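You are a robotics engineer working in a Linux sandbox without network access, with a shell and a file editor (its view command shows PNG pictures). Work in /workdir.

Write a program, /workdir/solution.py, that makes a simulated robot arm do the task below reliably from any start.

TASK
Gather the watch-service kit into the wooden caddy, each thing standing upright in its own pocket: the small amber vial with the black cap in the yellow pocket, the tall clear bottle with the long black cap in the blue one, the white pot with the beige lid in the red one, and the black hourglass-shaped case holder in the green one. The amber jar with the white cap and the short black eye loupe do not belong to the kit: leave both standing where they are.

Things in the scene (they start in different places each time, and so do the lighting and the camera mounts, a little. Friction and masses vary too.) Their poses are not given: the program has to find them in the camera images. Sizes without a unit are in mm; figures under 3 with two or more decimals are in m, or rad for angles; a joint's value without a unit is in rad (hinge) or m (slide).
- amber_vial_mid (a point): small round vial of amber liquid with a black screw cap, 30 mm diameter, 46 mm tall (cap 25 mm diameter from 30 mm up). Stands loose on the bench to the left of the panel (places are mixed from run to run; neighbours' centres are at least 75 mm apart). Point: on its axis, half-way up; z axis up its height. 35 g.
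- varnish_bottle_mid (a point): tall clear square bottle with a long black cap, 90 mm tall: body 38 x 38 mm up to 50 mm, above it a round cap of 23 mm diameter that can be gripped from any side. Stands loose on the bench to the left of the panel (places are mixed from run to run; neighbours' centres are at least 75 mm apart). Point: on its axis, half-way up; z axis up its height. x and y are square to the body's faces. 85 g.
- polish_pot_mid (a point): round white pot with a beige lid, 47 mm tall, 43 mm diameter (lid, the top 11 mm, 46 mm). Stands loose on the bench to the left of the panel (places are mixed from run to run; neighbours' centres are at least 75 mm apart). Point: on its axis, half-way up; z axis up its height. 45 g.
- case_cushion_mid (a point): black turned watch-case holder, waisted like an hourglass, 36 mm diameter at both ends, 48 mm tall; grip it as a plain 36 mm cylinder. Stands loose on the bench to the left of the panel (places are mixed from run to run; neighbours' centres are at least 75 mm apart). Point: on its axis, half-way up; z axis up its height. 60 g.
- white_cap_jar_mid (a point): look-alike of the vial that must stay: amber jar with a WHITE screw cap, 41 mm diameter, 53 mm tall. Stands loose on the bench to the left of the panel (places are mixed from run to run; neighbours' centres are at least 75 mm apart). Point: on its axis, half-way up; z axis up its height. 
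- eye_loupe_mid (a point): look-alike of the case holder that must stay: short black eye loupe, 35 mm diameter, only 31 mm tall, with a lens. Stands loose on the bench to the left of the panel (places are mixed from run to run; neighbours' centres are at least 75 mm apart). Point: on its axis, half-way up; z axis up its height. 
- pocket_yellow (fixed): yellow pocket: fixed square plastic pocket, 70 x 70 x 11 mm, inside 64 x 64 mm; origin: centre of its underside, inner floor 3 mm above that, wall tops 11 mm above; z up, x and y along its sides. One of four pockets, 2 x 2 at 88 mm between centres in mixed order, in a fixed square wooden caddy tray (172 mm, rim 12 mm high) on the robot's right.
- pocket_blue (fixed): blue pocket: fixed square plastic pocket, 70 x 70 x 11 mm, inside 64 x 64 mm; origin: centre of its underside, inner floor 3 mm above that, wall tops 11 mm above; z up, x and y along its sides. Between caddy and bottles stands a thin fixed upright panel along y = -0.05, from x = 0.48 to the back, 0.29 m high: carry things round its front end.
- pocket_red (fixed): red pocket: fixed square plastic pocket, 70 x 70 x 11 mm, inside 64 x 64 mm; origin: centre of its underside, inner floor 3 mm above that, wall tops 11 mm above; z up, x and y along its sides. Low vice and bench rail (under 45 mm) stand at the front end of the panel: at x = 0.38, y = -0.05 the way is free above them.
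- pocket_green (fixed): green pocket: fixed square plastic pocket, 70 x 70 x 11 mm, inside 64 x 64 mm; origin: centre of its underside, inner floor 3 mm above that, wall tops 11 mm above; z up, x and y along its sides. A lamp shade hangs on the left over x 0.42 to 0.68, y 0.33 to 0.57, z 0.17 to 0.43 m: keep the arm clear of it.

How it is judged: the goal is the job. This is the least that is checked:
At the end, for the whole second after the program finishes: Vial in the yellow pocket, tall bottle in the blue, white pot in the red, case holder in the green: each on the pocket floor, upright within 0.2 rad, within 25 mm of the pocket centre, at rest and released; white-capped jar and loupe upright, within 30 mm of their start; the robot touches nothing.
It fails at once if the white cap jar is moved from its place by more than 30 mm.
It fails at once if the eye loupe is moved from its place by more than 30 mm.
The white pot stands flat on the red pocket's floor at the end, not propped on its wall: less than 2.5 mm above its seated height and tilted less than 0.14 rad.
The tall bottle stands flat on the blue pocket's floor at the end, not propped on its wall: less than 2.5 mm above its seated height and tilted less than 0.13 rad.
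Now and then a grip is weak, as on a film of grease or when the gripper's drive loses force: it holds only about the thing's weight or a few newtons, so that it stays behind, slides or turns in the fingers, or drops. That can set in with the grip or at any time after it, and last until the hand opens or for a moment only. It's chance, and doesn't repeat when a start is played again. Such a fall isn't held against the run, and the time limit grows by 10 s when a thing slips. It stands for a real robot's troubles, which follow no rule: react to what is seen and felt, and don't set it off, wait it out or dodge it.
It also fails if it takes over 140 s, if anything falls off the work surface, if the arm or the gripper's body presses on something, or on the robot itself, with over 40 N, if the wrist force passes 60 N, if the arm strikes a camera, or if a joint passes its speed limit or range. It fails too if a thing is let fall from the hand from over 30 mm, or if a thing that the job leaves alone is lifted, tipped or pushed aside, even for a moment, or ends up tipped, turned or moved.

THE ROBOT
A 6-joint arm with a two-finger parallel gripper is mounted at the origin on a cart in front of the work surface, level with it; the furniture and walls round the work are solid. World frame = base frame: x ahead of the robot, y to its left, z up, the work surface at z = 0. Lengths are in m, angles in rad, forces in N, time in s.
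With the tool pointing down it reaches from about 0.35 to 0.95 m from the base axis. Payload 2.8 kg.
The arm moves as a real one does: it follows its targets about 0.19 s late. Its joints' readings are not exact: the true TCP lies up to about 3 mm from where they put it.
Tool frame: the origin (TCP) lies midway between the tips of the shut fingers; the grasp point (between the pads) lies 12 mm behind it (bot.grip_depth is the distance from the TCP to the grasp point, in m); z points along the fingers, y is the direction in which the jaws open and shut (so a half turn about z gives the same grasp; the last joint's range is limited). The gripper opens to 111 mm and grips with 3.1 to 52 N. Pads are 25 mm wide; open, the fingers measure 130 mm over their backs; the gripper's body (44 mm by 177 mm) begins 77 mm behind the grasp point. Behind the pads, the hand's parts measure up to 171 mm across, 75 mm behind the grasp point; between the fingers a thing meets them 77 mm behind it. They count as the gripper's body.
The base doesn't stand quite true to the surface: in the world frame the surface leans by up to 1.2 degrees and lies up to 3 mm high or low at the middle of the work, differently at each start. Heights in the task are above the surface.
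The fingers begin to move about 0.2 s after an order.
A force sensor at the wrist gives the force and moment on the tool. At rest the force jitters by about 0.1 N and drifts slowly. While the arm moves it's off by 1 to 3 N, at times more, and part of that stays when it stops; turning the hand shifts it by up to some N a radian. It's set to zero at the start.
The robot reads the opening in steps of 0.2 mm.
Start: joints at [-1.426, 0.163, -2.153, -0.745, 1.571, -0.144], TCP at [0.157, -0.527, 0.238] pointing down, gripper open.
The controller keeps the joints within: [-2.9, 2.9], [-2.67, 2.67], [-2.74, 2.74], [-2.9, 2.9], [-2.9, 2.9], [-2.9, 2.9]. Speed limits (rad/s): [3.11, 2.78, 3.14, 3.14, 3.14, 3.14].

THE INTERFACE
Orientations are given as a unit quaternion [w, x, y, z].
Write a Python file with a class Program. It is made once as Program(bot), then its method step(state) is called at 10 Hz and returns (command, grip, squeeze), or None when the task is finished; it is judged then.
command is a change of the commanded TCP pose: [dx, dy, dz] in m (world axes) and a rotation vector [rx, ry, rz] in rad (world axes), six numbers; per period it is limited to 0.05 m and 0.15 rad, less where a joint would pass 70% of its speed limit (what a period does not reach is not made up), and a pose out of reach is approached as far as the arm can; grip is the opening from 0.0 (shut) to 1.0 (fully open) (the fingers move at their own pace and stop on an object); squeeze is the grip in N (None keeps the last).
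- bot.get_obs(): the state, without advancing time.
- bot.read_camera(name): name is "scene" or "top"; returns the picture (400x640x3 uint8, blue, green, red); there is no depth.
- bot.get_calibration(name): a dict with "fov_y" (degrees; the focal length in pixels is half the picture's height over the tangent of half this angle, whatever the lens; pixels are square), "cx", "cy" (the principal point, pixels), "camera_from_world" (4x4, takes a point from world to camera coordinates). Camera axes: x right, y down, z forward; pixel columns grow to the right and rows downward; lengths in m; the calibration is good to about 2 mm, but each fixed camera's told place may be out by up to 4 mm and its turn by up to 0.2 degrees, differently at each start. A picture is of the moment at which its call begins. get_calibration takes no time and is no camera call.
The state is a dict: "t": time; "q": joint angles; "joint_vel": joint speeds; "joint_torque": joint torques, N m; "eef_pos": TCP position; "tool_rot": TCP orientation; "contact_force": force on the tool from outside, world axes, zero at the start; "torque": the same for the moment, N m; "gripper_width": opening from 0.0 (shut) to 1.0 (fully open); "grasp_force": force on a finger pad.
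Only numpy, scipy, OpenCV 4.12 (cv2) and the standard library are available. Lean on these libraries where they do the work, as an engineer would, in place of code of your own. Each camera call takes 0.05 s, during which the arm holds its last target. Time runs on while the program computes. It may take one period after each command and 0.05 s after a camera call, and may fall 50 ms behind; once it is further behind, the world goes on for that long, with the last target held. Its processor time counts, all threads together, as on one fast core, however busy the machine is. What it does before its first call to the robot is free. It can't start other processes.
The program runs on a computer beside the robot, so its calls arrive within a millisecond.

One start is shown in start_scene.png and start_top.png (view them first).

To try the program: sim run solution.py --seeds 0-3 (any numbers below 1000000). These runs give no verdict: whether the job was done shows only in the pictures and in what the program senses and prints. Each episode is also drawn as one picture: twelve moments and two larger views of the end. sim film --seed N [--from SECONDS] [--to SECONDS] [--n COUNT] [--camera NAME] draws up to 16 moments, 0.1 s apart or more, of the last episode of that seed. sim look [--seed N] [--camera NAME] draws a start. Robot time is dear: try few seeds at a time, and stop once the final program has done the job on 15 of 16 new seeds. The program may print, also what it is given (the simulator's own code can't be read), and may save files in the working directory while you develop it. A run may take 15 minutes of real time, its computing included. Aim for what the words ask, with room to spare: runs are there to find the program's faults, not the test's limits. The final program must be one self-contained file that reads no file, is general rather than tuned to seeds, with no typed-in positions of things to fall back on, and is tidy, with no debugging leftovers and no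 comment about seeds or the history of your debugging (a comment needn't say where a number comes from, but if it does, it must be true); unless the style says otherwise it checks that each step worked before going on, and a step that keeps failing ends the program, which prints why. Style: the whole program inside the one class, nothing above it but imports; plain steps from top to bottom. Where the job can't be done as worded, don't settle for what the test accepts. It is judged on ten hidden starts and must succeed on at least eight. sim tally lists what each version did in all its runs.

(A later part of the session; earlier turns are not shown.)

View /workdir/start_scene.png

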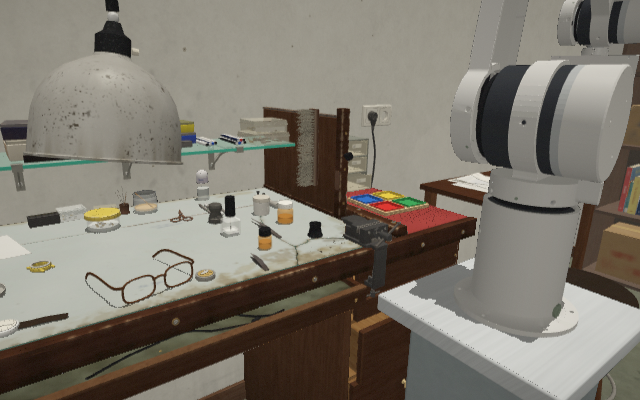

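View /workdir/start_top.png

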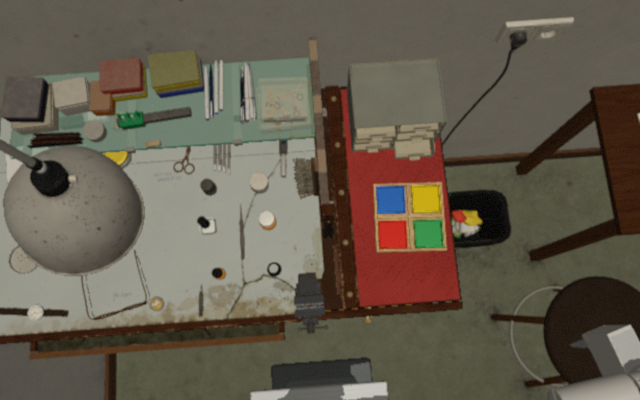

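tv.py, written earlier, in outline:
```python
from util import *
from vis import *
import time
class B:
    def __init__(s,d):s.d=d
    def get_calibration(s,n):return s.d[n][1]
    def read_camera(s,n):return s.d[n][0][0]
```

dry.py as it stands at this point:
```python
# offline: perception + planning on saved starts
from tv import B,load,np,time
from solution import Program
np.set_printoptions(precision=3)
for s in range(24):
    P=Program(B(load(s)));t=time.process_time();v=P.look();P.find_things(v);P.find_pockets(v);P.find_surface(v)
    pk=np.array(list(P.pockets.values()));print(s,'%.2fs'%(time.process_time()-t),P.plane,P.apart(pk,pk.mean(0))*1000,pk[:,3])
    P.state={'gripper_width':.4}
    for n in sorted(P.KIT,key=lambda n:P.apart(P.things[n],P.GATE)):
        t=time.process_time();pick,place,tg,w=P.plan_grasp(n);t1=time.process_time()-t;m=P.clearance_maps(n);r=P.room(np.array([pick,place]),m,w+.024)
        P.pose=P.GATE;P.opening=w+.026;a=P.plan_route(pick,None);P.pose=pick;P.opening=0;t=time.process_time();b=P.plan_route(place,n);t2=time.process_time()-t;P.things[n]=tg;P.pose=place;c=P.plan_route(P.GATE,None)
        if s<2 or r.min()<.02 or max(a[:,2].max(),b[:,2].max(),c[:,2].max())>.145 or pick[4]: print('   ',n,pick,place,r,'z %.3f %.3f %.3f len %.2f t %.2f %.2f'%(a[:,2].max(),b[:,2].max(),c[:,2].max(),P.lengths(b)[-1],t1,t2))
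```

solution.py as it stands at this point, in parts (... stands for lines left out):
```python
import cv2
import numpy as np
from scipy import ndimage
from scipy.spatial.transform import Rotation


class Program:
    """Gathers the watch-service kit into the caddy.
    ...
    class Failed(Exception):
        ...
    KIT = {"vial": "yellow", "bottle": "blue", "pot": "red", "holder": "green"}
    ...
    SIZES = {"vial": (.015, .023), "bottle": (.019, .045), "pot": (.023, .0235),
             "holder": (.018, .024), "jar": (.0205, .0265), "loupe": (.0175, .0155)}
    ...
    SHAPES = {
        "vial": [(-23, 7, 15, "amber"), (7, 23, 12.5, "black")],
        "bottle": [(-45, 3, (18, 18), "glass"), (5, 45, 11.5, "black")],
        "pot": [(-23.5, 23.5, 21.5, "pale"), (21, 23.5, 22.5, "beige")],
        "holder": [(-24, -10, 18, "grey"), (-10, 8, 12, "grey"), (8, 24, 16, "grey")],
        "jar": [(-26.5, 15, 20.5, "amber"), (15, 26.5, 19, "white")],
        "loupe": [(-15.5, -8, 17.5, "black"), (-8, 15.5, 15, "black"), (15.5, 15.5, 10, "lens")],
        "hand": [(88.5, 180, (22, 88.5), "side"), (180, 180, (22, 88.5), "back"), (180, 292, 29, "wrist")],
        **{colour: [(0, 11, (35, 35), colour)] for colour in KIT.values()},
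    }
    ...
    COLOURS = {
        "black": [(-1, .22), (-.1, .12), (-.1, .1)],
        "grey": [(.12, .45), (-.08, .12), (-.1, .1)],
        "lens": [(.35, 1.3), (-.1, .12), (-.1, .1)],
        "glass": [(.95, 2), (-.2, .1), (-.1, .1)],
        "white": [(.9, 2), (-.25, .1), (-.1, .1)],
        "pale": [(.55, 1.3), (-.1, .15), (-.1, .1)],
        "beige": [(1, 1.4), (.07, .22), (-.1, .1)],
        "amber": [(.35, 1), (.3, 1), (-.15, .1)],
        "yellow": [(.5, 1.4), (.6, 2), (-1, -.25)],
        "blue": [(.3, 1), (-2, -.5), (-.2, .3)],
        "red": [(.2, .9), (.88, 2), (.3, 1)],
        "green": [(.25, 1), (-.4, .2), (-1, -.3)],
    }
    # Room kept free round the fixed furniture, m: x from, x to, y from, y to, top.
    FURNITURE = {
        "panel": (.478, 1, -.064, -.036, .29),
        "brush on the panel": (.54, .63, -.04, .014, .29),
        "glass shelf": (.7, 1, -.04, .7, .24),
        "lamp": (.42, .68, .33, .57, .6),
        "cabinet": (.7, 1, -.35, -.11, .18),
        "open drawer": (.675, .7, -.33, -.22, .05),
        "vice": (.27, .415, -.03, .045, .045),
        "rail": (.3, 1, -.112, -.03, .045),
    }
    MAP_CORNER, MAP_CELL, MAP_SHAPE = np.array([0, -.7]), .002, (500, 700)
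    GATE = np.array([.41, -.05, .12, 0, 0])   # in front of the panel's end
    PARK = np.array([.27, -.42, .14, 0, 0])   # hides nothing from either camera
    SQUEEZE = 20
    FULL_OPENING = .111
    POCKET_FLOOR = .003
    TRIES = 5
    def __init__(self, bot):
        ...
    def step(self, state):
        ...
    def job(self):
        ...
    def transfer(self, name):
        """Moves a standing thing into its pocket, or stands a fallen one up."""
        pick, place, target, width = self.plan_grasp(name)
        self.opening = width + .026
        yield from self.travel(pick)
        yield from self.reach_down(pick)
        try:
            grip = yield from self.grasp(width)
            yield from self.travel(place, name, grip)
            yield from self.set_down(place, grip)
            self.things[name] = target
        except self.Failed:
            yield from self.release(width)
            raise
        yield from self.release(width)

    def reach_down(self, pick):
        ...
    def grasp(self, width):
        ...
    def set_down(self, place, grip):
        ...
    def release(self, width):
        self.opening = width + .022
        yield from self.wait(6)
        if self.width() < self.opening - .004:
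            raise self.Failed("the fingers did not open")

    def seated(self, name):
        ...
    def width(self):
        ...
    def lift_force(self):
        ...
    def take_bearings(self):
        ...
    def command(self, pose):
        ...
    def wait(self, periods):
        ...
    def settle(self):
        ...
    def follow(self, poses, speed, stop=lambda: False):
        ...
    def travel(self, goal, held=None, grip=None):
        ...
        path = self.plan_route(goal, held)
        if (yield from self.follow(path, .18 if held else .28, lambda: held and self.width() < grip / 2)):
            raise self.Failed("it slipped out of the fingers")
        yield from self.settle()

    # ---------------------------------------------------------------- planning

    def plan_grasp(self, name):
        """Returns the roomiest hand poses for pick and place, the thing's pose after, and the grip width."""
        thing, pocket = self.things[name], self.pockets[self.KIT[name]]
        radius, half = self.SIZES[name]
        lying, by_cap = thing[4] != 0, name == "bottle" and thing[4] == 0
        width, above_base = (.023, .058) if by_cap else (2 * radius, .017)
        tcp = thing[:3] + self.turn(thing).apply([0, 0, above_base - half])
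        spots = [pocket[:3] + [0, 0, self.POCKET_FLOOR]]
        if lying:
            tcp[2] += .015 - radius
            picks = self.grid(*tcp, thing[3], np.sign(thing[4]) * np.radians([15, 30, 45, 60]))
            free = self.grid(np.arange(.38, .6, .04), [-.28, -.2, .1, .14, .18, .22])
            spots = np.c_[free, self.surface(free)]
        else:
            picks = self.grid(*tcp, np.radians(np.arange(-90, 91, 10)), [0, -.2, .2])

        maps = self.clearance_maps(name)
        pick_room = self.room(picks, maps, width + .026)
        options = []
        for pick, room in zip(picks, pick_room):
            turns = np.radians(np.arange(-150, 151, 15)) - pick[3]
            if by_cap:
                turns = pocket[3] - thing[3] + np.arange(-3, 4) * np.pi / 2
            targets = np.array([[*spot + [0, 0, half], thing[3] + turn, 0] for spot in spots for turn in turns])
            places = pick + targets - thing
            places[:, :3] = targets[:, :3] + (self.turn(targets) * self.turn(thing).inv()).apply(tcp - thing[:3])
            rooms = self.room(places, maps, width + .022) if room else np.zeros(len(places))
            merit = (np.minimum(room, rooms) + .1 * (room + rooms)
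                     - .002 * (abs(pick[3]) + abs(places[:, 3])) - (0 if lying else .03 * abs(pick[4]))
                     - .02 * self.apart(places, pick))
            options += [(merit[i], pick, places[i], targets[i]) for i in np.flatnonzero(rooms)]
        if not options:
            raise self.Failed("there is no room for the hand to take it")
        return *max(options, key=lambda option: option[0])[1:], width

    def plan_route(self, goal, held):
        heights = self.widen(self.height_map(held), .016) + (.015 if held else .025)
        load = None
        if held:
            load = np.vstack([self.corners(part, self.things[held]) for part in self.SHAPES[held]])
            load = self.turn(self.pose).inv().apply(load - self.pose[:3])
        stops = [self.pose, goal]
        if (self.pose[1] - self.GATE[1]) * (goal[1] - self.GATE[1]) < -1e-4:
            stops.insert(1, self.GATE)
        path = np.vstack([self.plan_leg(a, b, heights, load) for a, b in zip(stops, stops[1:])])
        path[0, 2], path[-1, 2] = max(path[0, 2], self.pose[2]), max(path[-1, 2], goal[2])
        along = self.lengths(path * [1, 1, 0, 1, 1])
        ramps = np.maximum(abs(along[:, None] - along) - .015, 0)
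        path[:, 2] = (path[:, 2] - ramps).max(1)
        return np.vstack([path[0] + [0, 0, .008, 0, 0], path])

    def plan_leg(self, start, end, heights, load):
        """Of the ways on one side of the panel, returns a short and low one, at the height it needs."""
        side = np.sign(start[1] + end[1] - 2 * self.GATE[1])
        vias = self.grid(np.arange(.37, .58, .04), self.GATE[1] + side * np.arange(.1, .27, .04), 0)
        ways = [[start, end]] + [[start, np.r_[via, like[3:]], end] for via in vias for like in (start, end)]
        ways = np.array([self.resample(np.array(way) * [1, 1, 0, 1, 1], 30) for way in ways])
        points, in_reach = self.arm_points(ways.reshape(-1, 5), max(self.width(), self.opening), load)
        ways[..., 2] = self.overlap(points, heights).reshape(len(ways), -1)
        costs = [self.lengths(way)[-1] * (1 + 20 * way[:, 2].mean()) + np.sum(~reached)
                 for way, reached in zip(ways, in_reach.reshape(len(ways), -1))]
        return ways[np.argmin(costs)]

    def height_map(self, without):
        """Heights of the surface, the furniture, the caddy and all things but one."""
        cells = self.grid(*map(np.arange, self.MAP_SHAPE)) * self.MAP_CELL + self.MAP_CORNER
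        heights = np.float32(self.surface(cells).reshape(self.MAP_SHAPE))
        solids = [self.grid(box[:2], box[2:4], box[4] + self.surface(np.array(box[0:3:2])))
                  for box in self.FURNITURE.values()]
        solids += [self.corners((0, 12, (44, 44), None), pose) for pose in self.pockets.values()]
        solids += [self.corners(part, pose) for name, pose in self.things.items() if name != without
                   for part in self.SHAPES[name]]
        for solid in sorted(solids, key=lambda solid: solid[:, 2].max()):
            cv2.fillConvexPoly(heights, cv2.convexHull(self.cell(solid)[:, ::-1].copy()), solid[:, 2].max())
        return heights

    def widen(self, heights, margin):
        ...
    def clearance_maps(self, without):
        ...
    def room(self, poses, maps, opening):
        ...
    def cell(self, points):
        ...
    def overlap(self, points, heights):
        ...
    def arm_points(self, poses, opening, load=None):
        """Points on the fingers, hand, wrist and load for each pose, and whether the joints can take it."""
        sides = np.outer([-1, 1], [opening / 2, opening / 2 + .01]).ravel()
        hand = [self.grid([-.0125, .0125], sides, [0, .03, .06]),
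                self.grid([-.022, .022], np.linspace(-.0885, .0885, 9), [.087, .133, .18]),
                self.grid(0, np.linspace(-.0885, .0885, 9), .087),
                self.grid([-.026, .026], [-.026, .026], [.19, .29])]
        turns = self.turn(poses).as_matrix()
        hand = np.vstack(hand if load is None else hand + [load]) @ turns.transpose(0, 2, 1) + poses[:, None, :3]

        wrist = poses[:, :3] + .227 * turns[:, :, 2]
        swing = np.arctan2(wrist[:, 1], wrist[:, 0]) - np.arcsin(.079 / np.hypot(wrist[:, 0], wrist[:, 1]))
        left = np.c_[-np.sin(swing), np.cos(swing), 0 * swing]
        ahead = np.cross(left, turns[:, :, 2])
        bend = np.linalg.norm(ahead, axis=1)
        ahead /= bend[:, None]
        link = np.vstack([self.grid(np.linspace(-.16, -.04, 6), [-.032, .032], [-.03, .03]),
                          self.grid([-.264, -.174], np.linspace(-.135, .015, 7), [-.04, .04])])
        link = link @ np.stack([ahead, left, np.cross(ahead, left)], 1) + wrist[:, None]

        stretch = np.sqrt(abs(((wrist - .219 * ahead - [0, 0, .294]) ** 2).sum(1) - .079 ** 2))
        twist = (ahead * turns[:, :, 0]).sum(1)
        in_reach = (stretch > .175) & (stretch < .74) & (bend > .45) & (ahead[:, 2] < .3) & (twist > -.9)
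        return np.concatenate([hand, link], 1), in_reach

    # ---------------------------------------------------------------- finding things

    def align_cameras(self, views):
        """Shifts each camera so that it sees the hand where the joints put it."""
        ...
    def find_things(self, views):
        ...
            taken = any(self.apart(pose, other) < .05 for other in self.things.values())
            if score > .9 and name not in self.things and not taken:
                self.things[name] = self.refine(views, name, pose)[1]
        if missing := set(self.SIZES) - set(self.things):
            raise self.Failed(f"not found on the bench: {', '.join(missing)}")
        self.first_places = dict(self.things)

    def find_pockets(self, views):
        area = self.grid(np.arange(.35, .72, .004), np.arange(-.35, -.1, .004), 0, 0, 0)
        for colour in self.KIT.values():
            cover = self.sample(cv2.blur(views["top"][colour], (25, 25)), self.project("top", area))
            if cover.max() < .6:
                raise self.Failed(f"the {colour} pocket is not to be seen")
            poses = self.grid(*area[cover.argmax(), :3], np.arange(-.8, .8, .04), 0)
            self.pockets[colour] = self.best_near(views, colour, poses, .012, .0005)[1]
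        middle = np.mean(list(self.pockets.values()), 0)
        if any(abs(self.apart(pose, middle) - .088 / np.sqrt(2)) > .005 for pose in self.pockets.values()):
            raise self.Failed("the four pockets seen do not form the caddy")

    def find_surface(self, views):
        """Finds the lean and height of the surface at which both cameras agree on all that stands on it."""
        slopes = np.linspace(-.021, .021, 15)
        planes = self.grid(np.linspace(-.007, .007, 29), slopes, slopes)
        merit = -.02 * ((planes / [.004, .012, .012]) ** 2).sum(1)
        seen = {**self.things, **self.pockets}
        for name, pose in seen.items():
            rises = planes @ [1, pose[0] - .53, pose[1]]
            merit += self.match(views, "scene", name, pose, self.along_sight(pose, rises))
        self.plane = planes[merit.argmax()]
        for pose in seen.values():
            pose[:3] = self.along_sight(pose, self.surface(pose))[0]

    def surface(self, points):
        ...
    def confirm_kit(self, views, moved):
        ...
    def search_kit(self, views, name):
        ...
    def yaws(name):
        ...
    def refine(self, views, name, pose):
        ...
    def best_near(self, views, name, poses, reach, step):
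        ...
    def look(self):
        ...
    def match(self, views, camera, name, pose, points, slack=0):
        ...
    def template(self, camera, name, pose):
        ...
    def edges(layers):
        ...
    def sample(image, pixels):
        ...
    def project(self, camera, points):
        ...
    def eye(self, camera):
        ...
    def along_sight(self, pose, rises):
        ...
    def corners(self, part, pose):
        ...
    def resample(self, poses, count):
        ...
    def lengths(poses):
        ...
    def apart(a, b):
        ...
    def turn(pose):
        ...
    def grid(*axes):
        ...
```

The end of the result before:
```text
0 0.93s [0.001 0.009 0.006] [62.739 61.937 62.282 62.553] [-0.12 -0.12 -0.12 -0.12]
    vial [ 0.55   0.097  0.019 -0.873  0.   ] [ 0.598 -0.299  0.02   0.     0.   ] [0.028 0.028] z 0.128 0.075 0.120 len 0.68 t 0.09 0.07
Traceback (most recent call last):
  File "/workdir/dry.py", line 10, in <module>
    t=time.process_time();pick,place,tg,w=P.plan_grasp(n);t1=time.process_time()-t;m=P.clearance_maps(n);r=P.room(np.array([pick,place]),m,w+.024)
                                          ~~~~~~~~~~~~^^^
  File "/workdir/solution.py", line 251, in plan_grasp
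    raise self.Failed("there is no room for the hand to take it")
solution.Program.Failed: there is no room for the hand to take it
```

```bash
cd /workdir; cat > d2.py <<'E'
from tv import B,load,np,time,cv2
from solution import Program
np.set_printoptions(precision=3)
P=Program(B(load(0)));v=P.look();P.find_things(v);P.find_pockets(v);P.find_surface(v);print(P.things)
for n in P.KIT:
    t=P.things[n];pk=P.grid(t[0],t[1],.058 if n=='bottle' else .018,np.radians(np.arange(-90,91,10)),[0,-.2,.2]);print(n,(P.room(pk,P.clearance_maps(n),.06).reshape(-1,3).T*1000).astype(int))
out=[]
for s in(0,3):
  d=load(s);P=Program(B(d));v=P.look();P.find_things(v);P.find_pockets(v);P.find_surface(v);row=[]
  for c,(x,y) in(('scene',(230,80)),('top',(240,110))):
    im=cv2.resize(np.uint8(255*(np.mean(d[c][0],0)/255)**.7),None,fx=4.2,fy=4.2,interpolation=cv2.INTER_CUBIC)
    for k,b in P.FURNITURE.items():
        g=P.grid(b[:2],b[2:4],b[4])[[0,1,3,2]];g[:,2]+=P.surface(g);cv2.polylines(im,[np.int32((P.project(c,g)+.5)*4.2)],True,(0,255,255))
    row.append(im[int(y*4.2):,int(x*4.2):][:900,:950])
  out.append(np.hstack(row))
cv2.imwrite('a.png',np.vstack(out))
E
python3 d2.py
```

View /workdir/a.png

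```text
{'holder': array([0.659, 0.092, 0.027, 0.   , 0.   ]), 'vial': array([0.55 , 0.097, 0.025, 0.   , 0.   ]), 'pot': array([0.652, 0.218, 0.027, 0.   , 0.   ]), 'loupe': array([0.441, 0.105, 0.016, 0.   , 0.   ]), 'jar': array([0.547, 0.218, 0.029, 0.   , 0.   ]), 'bottle': array([ 0.452,  0.247,  0.047, -0.35 ,  0.   ])}
vial [[28 28 28 28 28 20 12  0  0  0  0  0  0  0  8 16 28 28 28]
 [28 28 28 28 28 28 28 12  0  0  0  0  0  0  0  0  0  8 16]
 [16 12 12  8  0  0  0  0  0  0  0  0  0  8 20 28 28 28 28]]
bottle [[28 28 28 16  8  0  0  0  0  0  0  0  0  8 20 28 28 28 28]
 [ 0  0  0  0  0  0  0  0  0  0  0  0  8 24 28 28 28 28 28]
 [28 28 28 28 20  8  0  0  0  0  0  0  0  0  0  0  0  0  0]]
pot [[ 0  0  0  0  0  0  0  0  8 20  8  0  0  0  0  0  0  0  0]
 [ 0  0  0  0  0  0  0  4 12 20 20 12  0  0  0  0  0  0  0]
 [ 0  0  0  0  0  0  0  0  0  0  0  0  0  0  0  0  0  0  0]]
holder [[0 0 0 0 0 0 0 0 0 0 0 0 0 0 0 0 0 0 0]
 [0 0 0 0 0 0 0 0 0 0 0 0 0 0 0 0 0 0 0]
 [0 0 0 0 0 0 0 0 0 0 0 0 0 0 0 0 0 0 0]]
```

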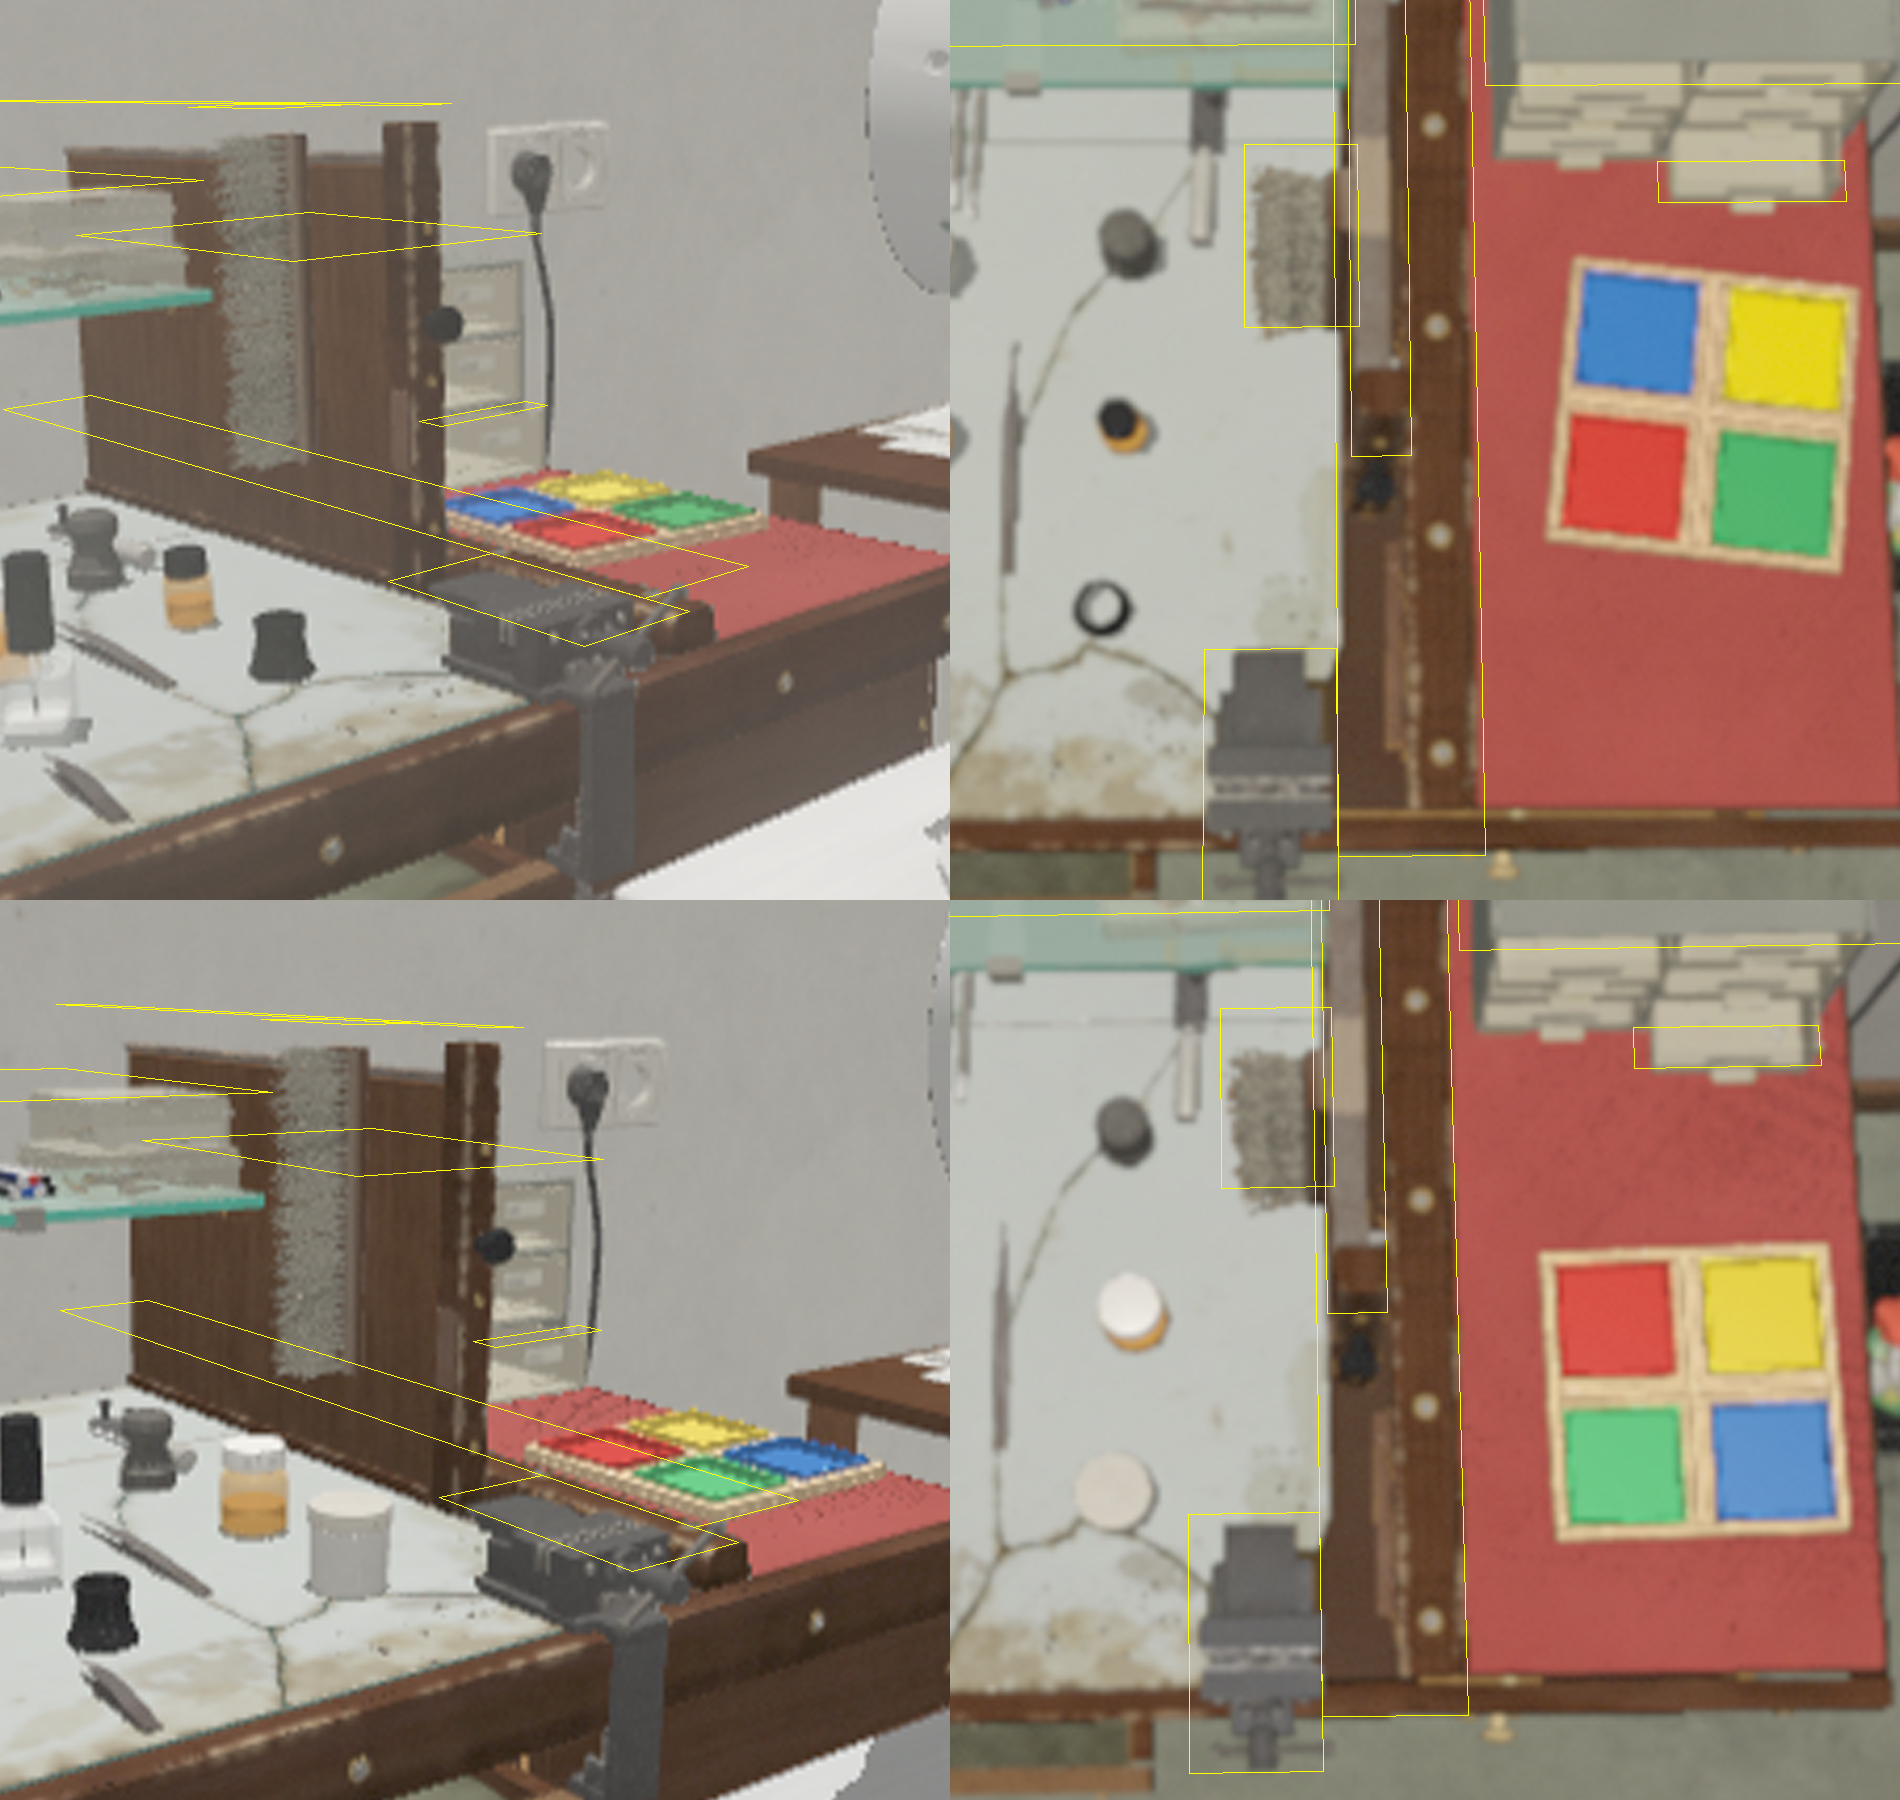

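```bash
cd /workdir; python3 - <<'E'
s=open('solution.py').read()
def rep(a,b):
    global s
    assert a in s,a
    s=s.replace(a,b)
rep('(.54, .63, -.04, .014, .29)','(.575, .63, -.04, .01, .29)')
rep('(.3, 1, -.112, -.03, .045),','(.3, 1, -.112, -.03, .03),\n        "tools under the shelf": (.66, 1, .04, .062, .02),')
rep('[0, -.2, .2])','np.linspace(-.6, .6, 9))')
rep('''        stretch = np.sqrt(abs(((wrist - .219 * ahead - [0, 0, .294]) ** 2).sum(1) - .079 ** 2))
        twist = (ahead * turns[:, :, 0]).sum(1)
        in_reach = (stretch > .175) & (stretch < .74) & (bend > .45) & (ahead[:, 2] < .3) & (twist > -.9)
''','''        from_shoulder = wrist - .219 * ahead - .079 * left - [0, 0, .294]
        stretch = np.linalg.norm(from_shoulder, axis=1)
        forearm = (np.arccos(from_shoulder[:, 2] / stretch)
                   + np.arccos(np.clip((stretch ** 2 + .352 ** 2 - .417 ** 2) / (2 * .352 * stretch), -1, 1)))
        fold = forearm - np.arccos(ahead[:, 2])
        twist = (ahead * turns[:, :, 0]).sum(1)
        in_reach = (stretch > .175) & (stretch < .74) & (fold < 2.2) & (bend > .45) & (twist > -.9)
''')
rep('for pick, room in zip(picks, pick_room):','for pick, room in zip(picks[pick_room > 0], pick_room[pick_room > 0]):')
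rep(' if room else np.zeros(len(places))','')
rep('.03 * abs(pick[4])','.025 * abs(pick[4])')
open('solution.py','w').write(s)
E
OMP_NUM_THREADS=1 python3 dry.py
```

```text
0 0.84s [0.001 0.009 0.006] [62.739 61.937 62.282 62.553] [-0.12 -0.12 -0.12 -0.12]
    vial [ 0.55   0.097  0.019 -0.349  0.   ] [ 0.598 -0.299  0.02   0.     0.   ] [0.028 0.028] z 0.128 0.075 0.120 len 0.63 t 0.13 0.07
    holder [ 0.659  0.092  0.02  -0.524 -0.45 ] [ 0.51  -0.289  0.019  0.    -0.45 ] [0.008 0.004] z 0.262 0.260 0.120 len 0.93 t 0.05 0.08
    bottle [0.452 0.247 0.06  1.047 0.   ] [ 0.607 -0.211  0.061 -0.294  0.   ] [0.028 0.028] z 0.128 0.116 0.126 len 0.74 t 0.09 0.05
    pot [0.652 0.218 0.02  0.    0.   ] [ 0.521 -0.201  0.02   0.     0.   ] [0.02 0.02] z 0.128 0.075 0.120 len 0.67 t 0.07 0.06
1 0.86s [-0.    -0.015  0.   ] [62.772 62.084 62.014 62.448] [0.12 0.12 0.12 0.12]
    holder [ 0.537  0.088  0.016 -0.175  0.   ] [ 0.578 -0.183  0.019  0.     0.   ] [0.028 0.028] z 0.128 0.086 0.120 len 0.58 t 0.13 0.06
    bottle [ 0.643  0.085  0.056 -0.698 -0.6  ] [ 0.587 -0.27   0.06   1.243 -0.6  ] [0.02  0.028] z 0.128 0.125 0.132 len 0.93 t 0.05 0.05
    vial [0.434 0.221 0.018 0.698 0.   ] [ 0.5  -0.28  0.02  0.    0.  ] [0.028 0.028] z 0.128 0.080 0.120 len 0.67 t 0.15 0.05
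    pot [ 0.542  0.249  0.016 -1.222  0.   ] [ 0.491 -0.192  0.02   0.     0.   ] [0.028 0.028] z 0.128 0.080 0.120 len 0.67 t 0.11 0.05
2 0.84s [-0.005  0.     0.015] [62.516 62.994 61.911 62.875] [-0.08 -0.12 -0.12 -0.12]
    pot [ 0.661  0.099  0.013 -0.175 -0.3  ] [ 0.563 -0.21   0.011  0.    -0.3  ] [0.004 0.012] z 0.232 0.230 0.120 len 0.93 t 0.05 0.05
    bottle [0.658 0.227 0.056 0.    0.   ] [ 0.556 -0.298  0.051 -0.77   0.   ] [0.012 0.028] z 0.537 0.535 0.120 len 0.96 t 0.05 0.05
3 0.84s [-0.001  0.015  0.   ] [62.05  62.235 62.025 62.254] [0. 0. 0. 0.]
    holder [ 0.649  0.083  0.018 -0.524 -0.45 ] [ 0.445 -0.21   0.018  0.524 -0.45 ] [0.004 0.004] z 0.236 0.234 0.120 len 0.91 t 0.05 0.06
    vial [ 0.649  0.237  0.018  0.349 -0.15 ] [ 0.535 -0.296  0.019  0.    -0.15 ] [0.004 0.024] z 0.536 0.534 0.120 len 0.93 t 0.05 0.05
4 0.81s [ 0.004 -0.015 -0.003] [61.995 62.586 62.015 62.625] [-0.12 -0.12 -0.12 -0.08]
    vial [ 0.642  0.088  0.019 -0.698 -0.3  ] [ 0.549 -0.195  0.024  0.    -0.3  ] [0.004 0.008] z 0.228 0.226 0.120 len 0.80 t 0.05 0.05
Traceback (most recent call last):
  File "/workdir/dry.py", line 6, in <module>
    P=Program(B(load(s)));t=time.process_time();v=P.look();P.find_things(v);P.find_pockets(v);P.find_surface(v)
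                                                                            ~~~~~~~~~~~~~~^^^
  File "/workdir/solution.py", line 379, in find_pockets
    raise self.Failed(f"the {colour} pocket is not to be seen")
solution.Program.Failed: the red pocket is not to be seen
```

```bash
cd /workdir; cat > ed.py <<'E'
s=open('solution.py').read()
def rep(a,b):
    global s
    assert s.count(a)==1,(s.count(a),a)
    s=s.replace(a,b);open('solution.py','w').write(s)
def span(a,b,new):
    i=s.index(a);j=s.index(b,i+1);rep(s[i:j],new)
E
python3 - <<'E'
from ed import rep,span
span('    def find_pockets','    def find_surface','''    def find_pockets(self, views):
        """The red pocket is much like the mat under the caddy, so it is sought in the corner the others leave."""
        area = self.grid(np.arange(.35, .72, .004), np.arange(-.35, -.1, .004), 0)
        rough = {}
        for colour in ("yellow", "blue", "green"):
            cover = self.sample(cv2.blur(views["top"][colour], (29, 29)), self.project("top", area))
            rough[colour] = area[cover.argmax()]
        diagonal = max(combinations(rough.values(), 2), key=lambda pair: self.apart(*pair))
        rough["red"] = 2 * sum(diagonal) - sum(rough.values())
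        for colour, place in rough.items():
            poses = self.grid(*place, np.arange(-.8, .8, .04), 0)
            score, self.pockets[colour] = self.best_near(views, colour, poses, .012, .0005)
            if score < .8:
                raise self.Failed(f"the {colour} pocket is not to be seen")
        middle = np.mean(list(self.pockets.values()), 0)
        if any(abs(self.apart(pose, middle) - .088 / np.sqrt(2)) > .005 for pose in self.pockets.values()):
            raise self.Failed("the four pockets seen do not form the caddy")

''')
rep('import cv2\n','from itertools import combinations\n\nimport cv2\n')
rep('"red": [(.2, .9), (.88, 2), (.3, 1)]','"red": [(.2, .9), (.6, 2), (.25, 1)]')
span('    def plan_grasp','    def height_map','''    def plan_grasp(self, name):
        """Returns the roomiest hand poses for pick and place, the thing's pose after, and the grip width."""
        thing, pocket = self.things[name], self.pockets[self.KIT[name]]
        radius, half = self.SIZES[name]
        lying, by_cap = thing[4] != 0, name == "bottle" and thing[4] == 0
        width, above_base = (.023, .058) if by_cap else (2 * radius, .017)
        x, y, z = thing[:3] + self.turn(thing).apply([0, 0, above_base - half])
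        if lying:
            picks = self.grid(x, y, z - radius + .007, thing[3], np.sign(thing[4]) * np.radians([15, 30, 45, 60]))
            spots = self.grid(np.arange(.38, .6, .04), [-.28, -.2, .1, .14, .18, .22])
            spots = np.c_[spots, self.surface(spots)]
            drawbacks = np.zeros(len(picks))
        else:
            picks = self.grid(x, y, [z, z + .008], np.radians(np.arange(-90, 91, 10)), np.linspace(-.6, .6, 9))
            spots = [pocket[:3] + [0, 0, self.POCKET_FLOOR]]
            drawbacks = .025 * abs(picks[:, 4]) + .002 * abs(picks[:, 3]) + .5 * (picks[:, 2] - z)
        picks[:, 2] += .0125 * abs(np.sin(picks[:, 4]))   # a leaning fingertip dips at its corner

        maps = self.clearance_maps(name)
        options = []
        for pick, room, drawback in zip(picks, self.room(picks, maps, width + .024), drawbacks):
            if not room:
                continue
            turns = np.radians(np.arange(-150, 151, 15)) - pick[3]
            if by_cap:
                turns = pocket[3] - thing[3] + np.arange(-3, 4) * np.pi / 2
            targets = np.array([[*spot + [0, 0, half], thing[3] + turn, 0] for spot in spots for turn in turns])
            places = pick + targets - thing
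            places[:, :3] = targets[:, :3] + (self.turn(targets) * self.turn(thing).inv()).apply(pick[:3] - thing[:3])
            rooms = self.room(places, maps, width + .024)
            merit = (np.minimum(room, rooms) + .1 * (room + rooms) - drawback
                     - .002 * abs(places[:, 3]) - .02 * self.apart(places, pick))
            options += [(merit[i], pick, places[i], targets[i]) for i in np.flatnonzero(rooms)]
        if not options:
            raise self.Failed("there is no room for the hand to take it")
        return *max(options, key=lambda option: option[0])[1:], width

    def plan_route(self, goal, held):
        """Poses from here to above the goal that rise and sink on ramps over whatever is in the way."""
        heights = self.height_map(held)
        over_low = self.widen(np.minimum(heights, .105), .016) + (.015 if held else .025)
        floor = np.maximum(over_low, self.widen(heights, .004))
        berths = [self.widen(heights, margin) for margin in (.012, .02, .028)]
        load = np.zeros((1, 3))
        if held:
            load = np.vstack([self.corners(part, self.things[held])[::2] for part in self.SHAPES[held]])
            load = self.turn(self.pose).inv().apply(load - self.pose[:3])
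        stops = [self.pose, goal]
        if (self.pose[1] - self.GATE[1]) * (goal[1] - self.GATE[1]) < -1e-4:
            stops.insert(1, self.GATE)
        path = np.vstack([self.plan_leg(a, b, load, floor, berths) for a, b in zip(stops, stops[1:])])
        path[-1, 2] = max(path[-1, 2], goal[2])
        path[0, 2] = max(path[0, 2] + .006, self.pose[2])
        along = self.lengths(path * [1, 1, 0, 1, 1])
        path[:, 2] = (path[:, 2] - np.maximum(abs(along[:, None] - along) - .02, 0)).max(1)
        return path

    def plan_leg(self, start, end, load, floor, berths):
        """Of the ways on one side of the panel, returns one that is short, low and gives things a wide berth."""
        side = np.sign(start[1] + end[1] - 2 * self.GATE[1])
        vias = self.grid(np.arange(.37, .58, .04), self.GATE[1] + side * np.arange(.1, .27, .04), 0)
        ways = [[start, end]] + [[start, np.r_[via, like[3:]], end] for via in vias for like in (start, end)]
        ways = np.array([self.resample(np.array(way) * [1, 1, 0, 1, 1], 30) for way in ways])
        points, in_reach = self.arm_points(ways.reshape(-1, 5), max(self.width(), self.opening), load)
        needed = self.overlap(points, floor)
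        costs = 1 + 20 * needed + 100 * ~in_reach + sum(self.overlap(points, berth) > needed for berth in berths)
        ways[..., 2] = needed.reshape(len(ways), -1)
        return ways[np.argmin(costs.reshape(len(ways), -1).mean(1) * [self.lengths(way)[-1] for way in ways])]

''')
rep('[::2] for part',' for part')
rep('(twist > -.9)','(abs(twist) < 2.6)')
rep('twist = (ahead * turns[:, :, 0]).sum(1)','twist = poses[:, 3] - swing')
rep('width + .026','width + .024');rep('width + .022','width + .024')
E
sed -i 's/if s<2 or/if/;s/,P.apart(pk,pk.mean(0))\*1000,pk\[:,3\]/,np.ptp(P.apart(pk,pk.mean(0))*1000).round(1)/' dry.py; OMP_NUM_THREADS=1 python3 dry.py
```

```text
0 0.82s [0.001 0.009 0.006] 0.8
    holder [ 0.659  0.092  0.025 -0.524 -0.45 ] [ 0.51  -0.289  0.025  0.    -0.45 ] [0.008 0.028] z 0.125 0.121 0.120 len 0.84 t 0.05 0.15
1 0.82s [-0.    -0.015  0.   ] 0.8
    bottle [ 0.643  0.085  0.063 -0.698 -0.6  ] [ 0.587 -0.27   0.067  1.243 -0.6  ] [0.02  0.028] z 0.120 0.131 0.130 len 0.95 t 0.05 0.11
2 0.82s [-0.005  0.     0.015] 1.1
    pot [ 0.661  0.099  0.019 -0.349 -0.45 ] [ 0.563 -0.21   0.017  0.    -0.45 ] [0.008 0.028] z 0.125 0.104 0.120 len 0.96 t 0.06 0.13
    bottle [0.658 0.227 0.056 0.    0.   ] [ 0.556 -0.298  0.052 -0.77   0.   ] [0.012 0.028] z 0.120 0.184 0.120 len 0.85 t 0.06 0.11
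3 0.82s [-0.001  0.015  0.   ] 0.2
    holder [ 0.649  0.083  0.025 -0.698 -0.6  ] [ 0.445 -0.21   0.025  0.524 -0.6  ] [0.016 0.028] z 0.123 0.096 0.120 len 1.10 t 0.05 0.16
    vial [ 0.649  0.237  0.023  0.524 -0.45 ] [ 0.535 -0.296  0.025 -1.309 -0.45 ] [0.02  0.024] z 0.120 0.090 0.120 len 0.97 t 0.07 0.13
4 0.82s [ 0.004 -0.015 -0.003] 0.6
    vial [0.642 0.088 0.027 0.175 0.   ] [ 0.549 -0.195  0.032  0.     0.   ] [0.004 0.028] z 0.206 0.206 0.120 len 0.80 t 0.06 0.13
5 0.83s [-0.     0.006  0.021] 1.3
6 0.82s [ 0.006 -0.012 -0.003] 1.1
    pot [ 0.636  0.241  0.026  0.524 -0.45 ] [ 0.588 -0.294  0.031  0.    -0.45 ] [0.02 0.02] z 0.120 0.098 0.120 len 0.90 t 0.07 0.13
7 0.83s [-0.002  0.003  0.015] 1.7
    bottle [ 0.654  0.084  0.064 -0.524 -0.45 ] [ 0.6   -0.285  0.061 -0.554 -0.45 ] [0.004 0.028] z 0.121 0.125 0.124 len 0.95 t 0.05 0.12
8 0.81s [ 0.003 -0.006 -0.003] 1.1
    bottle [ 0.654  0.206  0.062  0.    -0.15 ] [ 0.477 -0.283  0.067  0.33  -0.15 ] [0.028 0.028] z 0.120 0.127 0.130 len 0.73 t 0.08 0.11
9 0.82s [-0.003 -0.006 -0.003] 1.5
    pot [ 0.658  0.208  0.014  0.    -0.15 ] [ 0.635 -0.29   0.019  0.    -0.15 ] [0.028 0.024] z 0.120 0.083 0.120 len 0.87 t 0.09 0.14
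10 0.81s [ 0.003 -0.009  0.012] 0.7
    pot [ 0.533  0.09   0.025  0.    -0.3  ] [ 0.642 -0.209  0.023 -0.262 -0.3  ] [0.028 0.028] z 0.120 0.091 0.120 len 0.71 t 0.25 0.14
    vial [ 0.645  0.109  0.026 -0.524 -0.45 ] [ 0.635 -0.297  0.024  0.    -0.45 ] [0.024 0.024] z 0.120 0.092 0.120 len 0.90 t 0.08 0.14
11 0.85s [-0.004  0.    -0.006] 0.4
    bottle [ 0.65   0.087  0.061 -0.698 -0.6  ] [ 0.451 -0.197  0.066  1.303 -0.6  ] [0.016 0.028] z 0.120 0.132 0.129 len 0.94 t 0.05 0.12
    holder [ 0.634  0.222  0.016  0.349 -0.3  ] [ 0.538 -0.207  0.021  0.    -0.3  ] [0.024 0.028] z 0.120 0.131 0.120 len 0.81 t 0.11 0.17
12 0.87s [ 0.003  0.012 -0.015] 0.6
    vial [ 0.639  0.239  0.023  0.524 -0.45 ] [ 0.557 -0.194  0.032  0.    -0.45 ] [0.02  0.024] z 0.120 0.116 0.126 len 0.88 t 0.08 0.13
13 0.84s [ 0.002 -0.003  0.006] 0.4
    vial [ 0.639  0.12   0.025 -0.349 -0.45 ] [ 0.545 -0.191  0.026  0.262 -0.45 ] [0.028 0.028] z 0.120 0.089 0.120 len 0.82 t 0.11 0.13
14 0.82s [ 0.002  0.006 -0.006] 0.9
    holder [ 0.65   0.116  0.024 -0.349 -0.45 ] [ 0.53  -0.203  0.028  1.309 -0.45 ] [0.024 0.024] z 0.120 0.088 0.120 len 0.93 t 0.09 0.16
15 0.81s [-0.003  0.015  0.015] 1.2
    pot [ 0.432  0.232  0.018  0.524 -0.15 ] [ 0.6   -0.284  0.016  0.785 -0.15 ] [0.028 0.028] z 0.120 0.074 0.120 len 0.74 t 0.24 0.14
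    holder [ 0.652  0.21   0.021  0.    -0.15 ] [ 0.524 -0.187  0.016  0.    -0.15 ] [0.028 0.028] z 0.120 0.074 0.120 len 0.72 t 0.11 0.17
16 0.85s [-0.001 -0.003 -0.006] 0.4
    holder [ 0.646  0.092  0.021 -0.524 -0.45 ] [ 0.59  -0.296  0.026  0.    -0.45 ] [0.012 0.016] z 0.120 0.113 0.123 len 0.94 t 0.07 0.17
17 0.83s [0.002 0.    0.018] 0.7
    bottle [ 0.645  0.099  0.068 -0.524 -0.6  ] [ 0.533 -0.293  0.064  0.407 -0.6  ] [0.024 0.028] z 0.125 0.128 0.127 len 0.85 t 0.06 0.12
18 0.87s [0.    0.006 0.003] 0.3
    holder [ 0.638  0.113  0.022 -0.349 -0.3  ] [ 0.49  -0.188  0.023  0.    -0.3  ] [0.02  0.028] z 0.120 0.084 0.120 len 0.71 t 0.10 0.16
    bottle [ 0.638  0.224  0.065  0.524 -0.45 ] [ 0.481 -0.275  0.066  0.294 -0.45 ] [0.028 0.028] z 0.122 0.126 0.129 len 0.81 t 0.09 0.12
19 0.86s [0.    0.012 0.003] 1.2
    vial [ 0.656  0.103  0.024 -0.349 -0.45 ] [ 0.484 -0.27   0.024  0.262 -0.45 ] [0.012 0.028] z 0.120 0.092 0.120 len 0.85 t 0.07 0.14
    holder [0.646 0.232 0.019 0.    0.   ] [ 0.493 -0.182  0.019  0.     0.   ] [0.008 0.028] z 0.120 0.074 0.120 len 0.66 t 0.09 0.16
20 0.86s [ 0.004  0.021 -0.015] 1.5
    pot [ 0.649  0.084  0.029 -0.524 -0.6  ] [ 0.468 -0.207  0.032  0.524 -0.6  ] [0.012 0.016] z 0.120 0.090 0.120 len 0.92 t 0.06 0.14
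21 0.82s [ 0.007 -0.003 -0.003] 0.4
    holder [ 0.65   0.094  0.038 -0.524 -0.6  ] [ 0.529 -0.279  0.043  0.262 -0.6  ] [0.02  0.028] z 0.120 0.104 0.120 len 0.93 t 0.06 0.16
22 0.80s [-0.006 -0.003 -0.009] 0.4
    vial [ 0.641  0.103  0.015 -0.524 -0.45 ] [ 0.481 -0.298  0.022  0.    -0.45 ] [0.024 0.028] z 0.120 0.082 0.120 len 0.84 t 0.08 0.13
    pot [ 0.658  0.234  0.012  0.349 -0.3  ] [ 0.569 -0.296  0.02   0.    -0.3  ] [0.012 0.02 ] z 0.126 0.087 0.120 len 0.84 t 0.07 0.14
23 0.80s [ 0.002  0.012 -0.012] 0.9
    bottle [ 0.653  0.096  0.065 -0.524 -0.45 ] [ 0.524 -0.196  0.07   0.877 -0.45 ] [0.016 0.028] z 0.122 0.127 0.133 len 0.83 t 0.05 0.11
```

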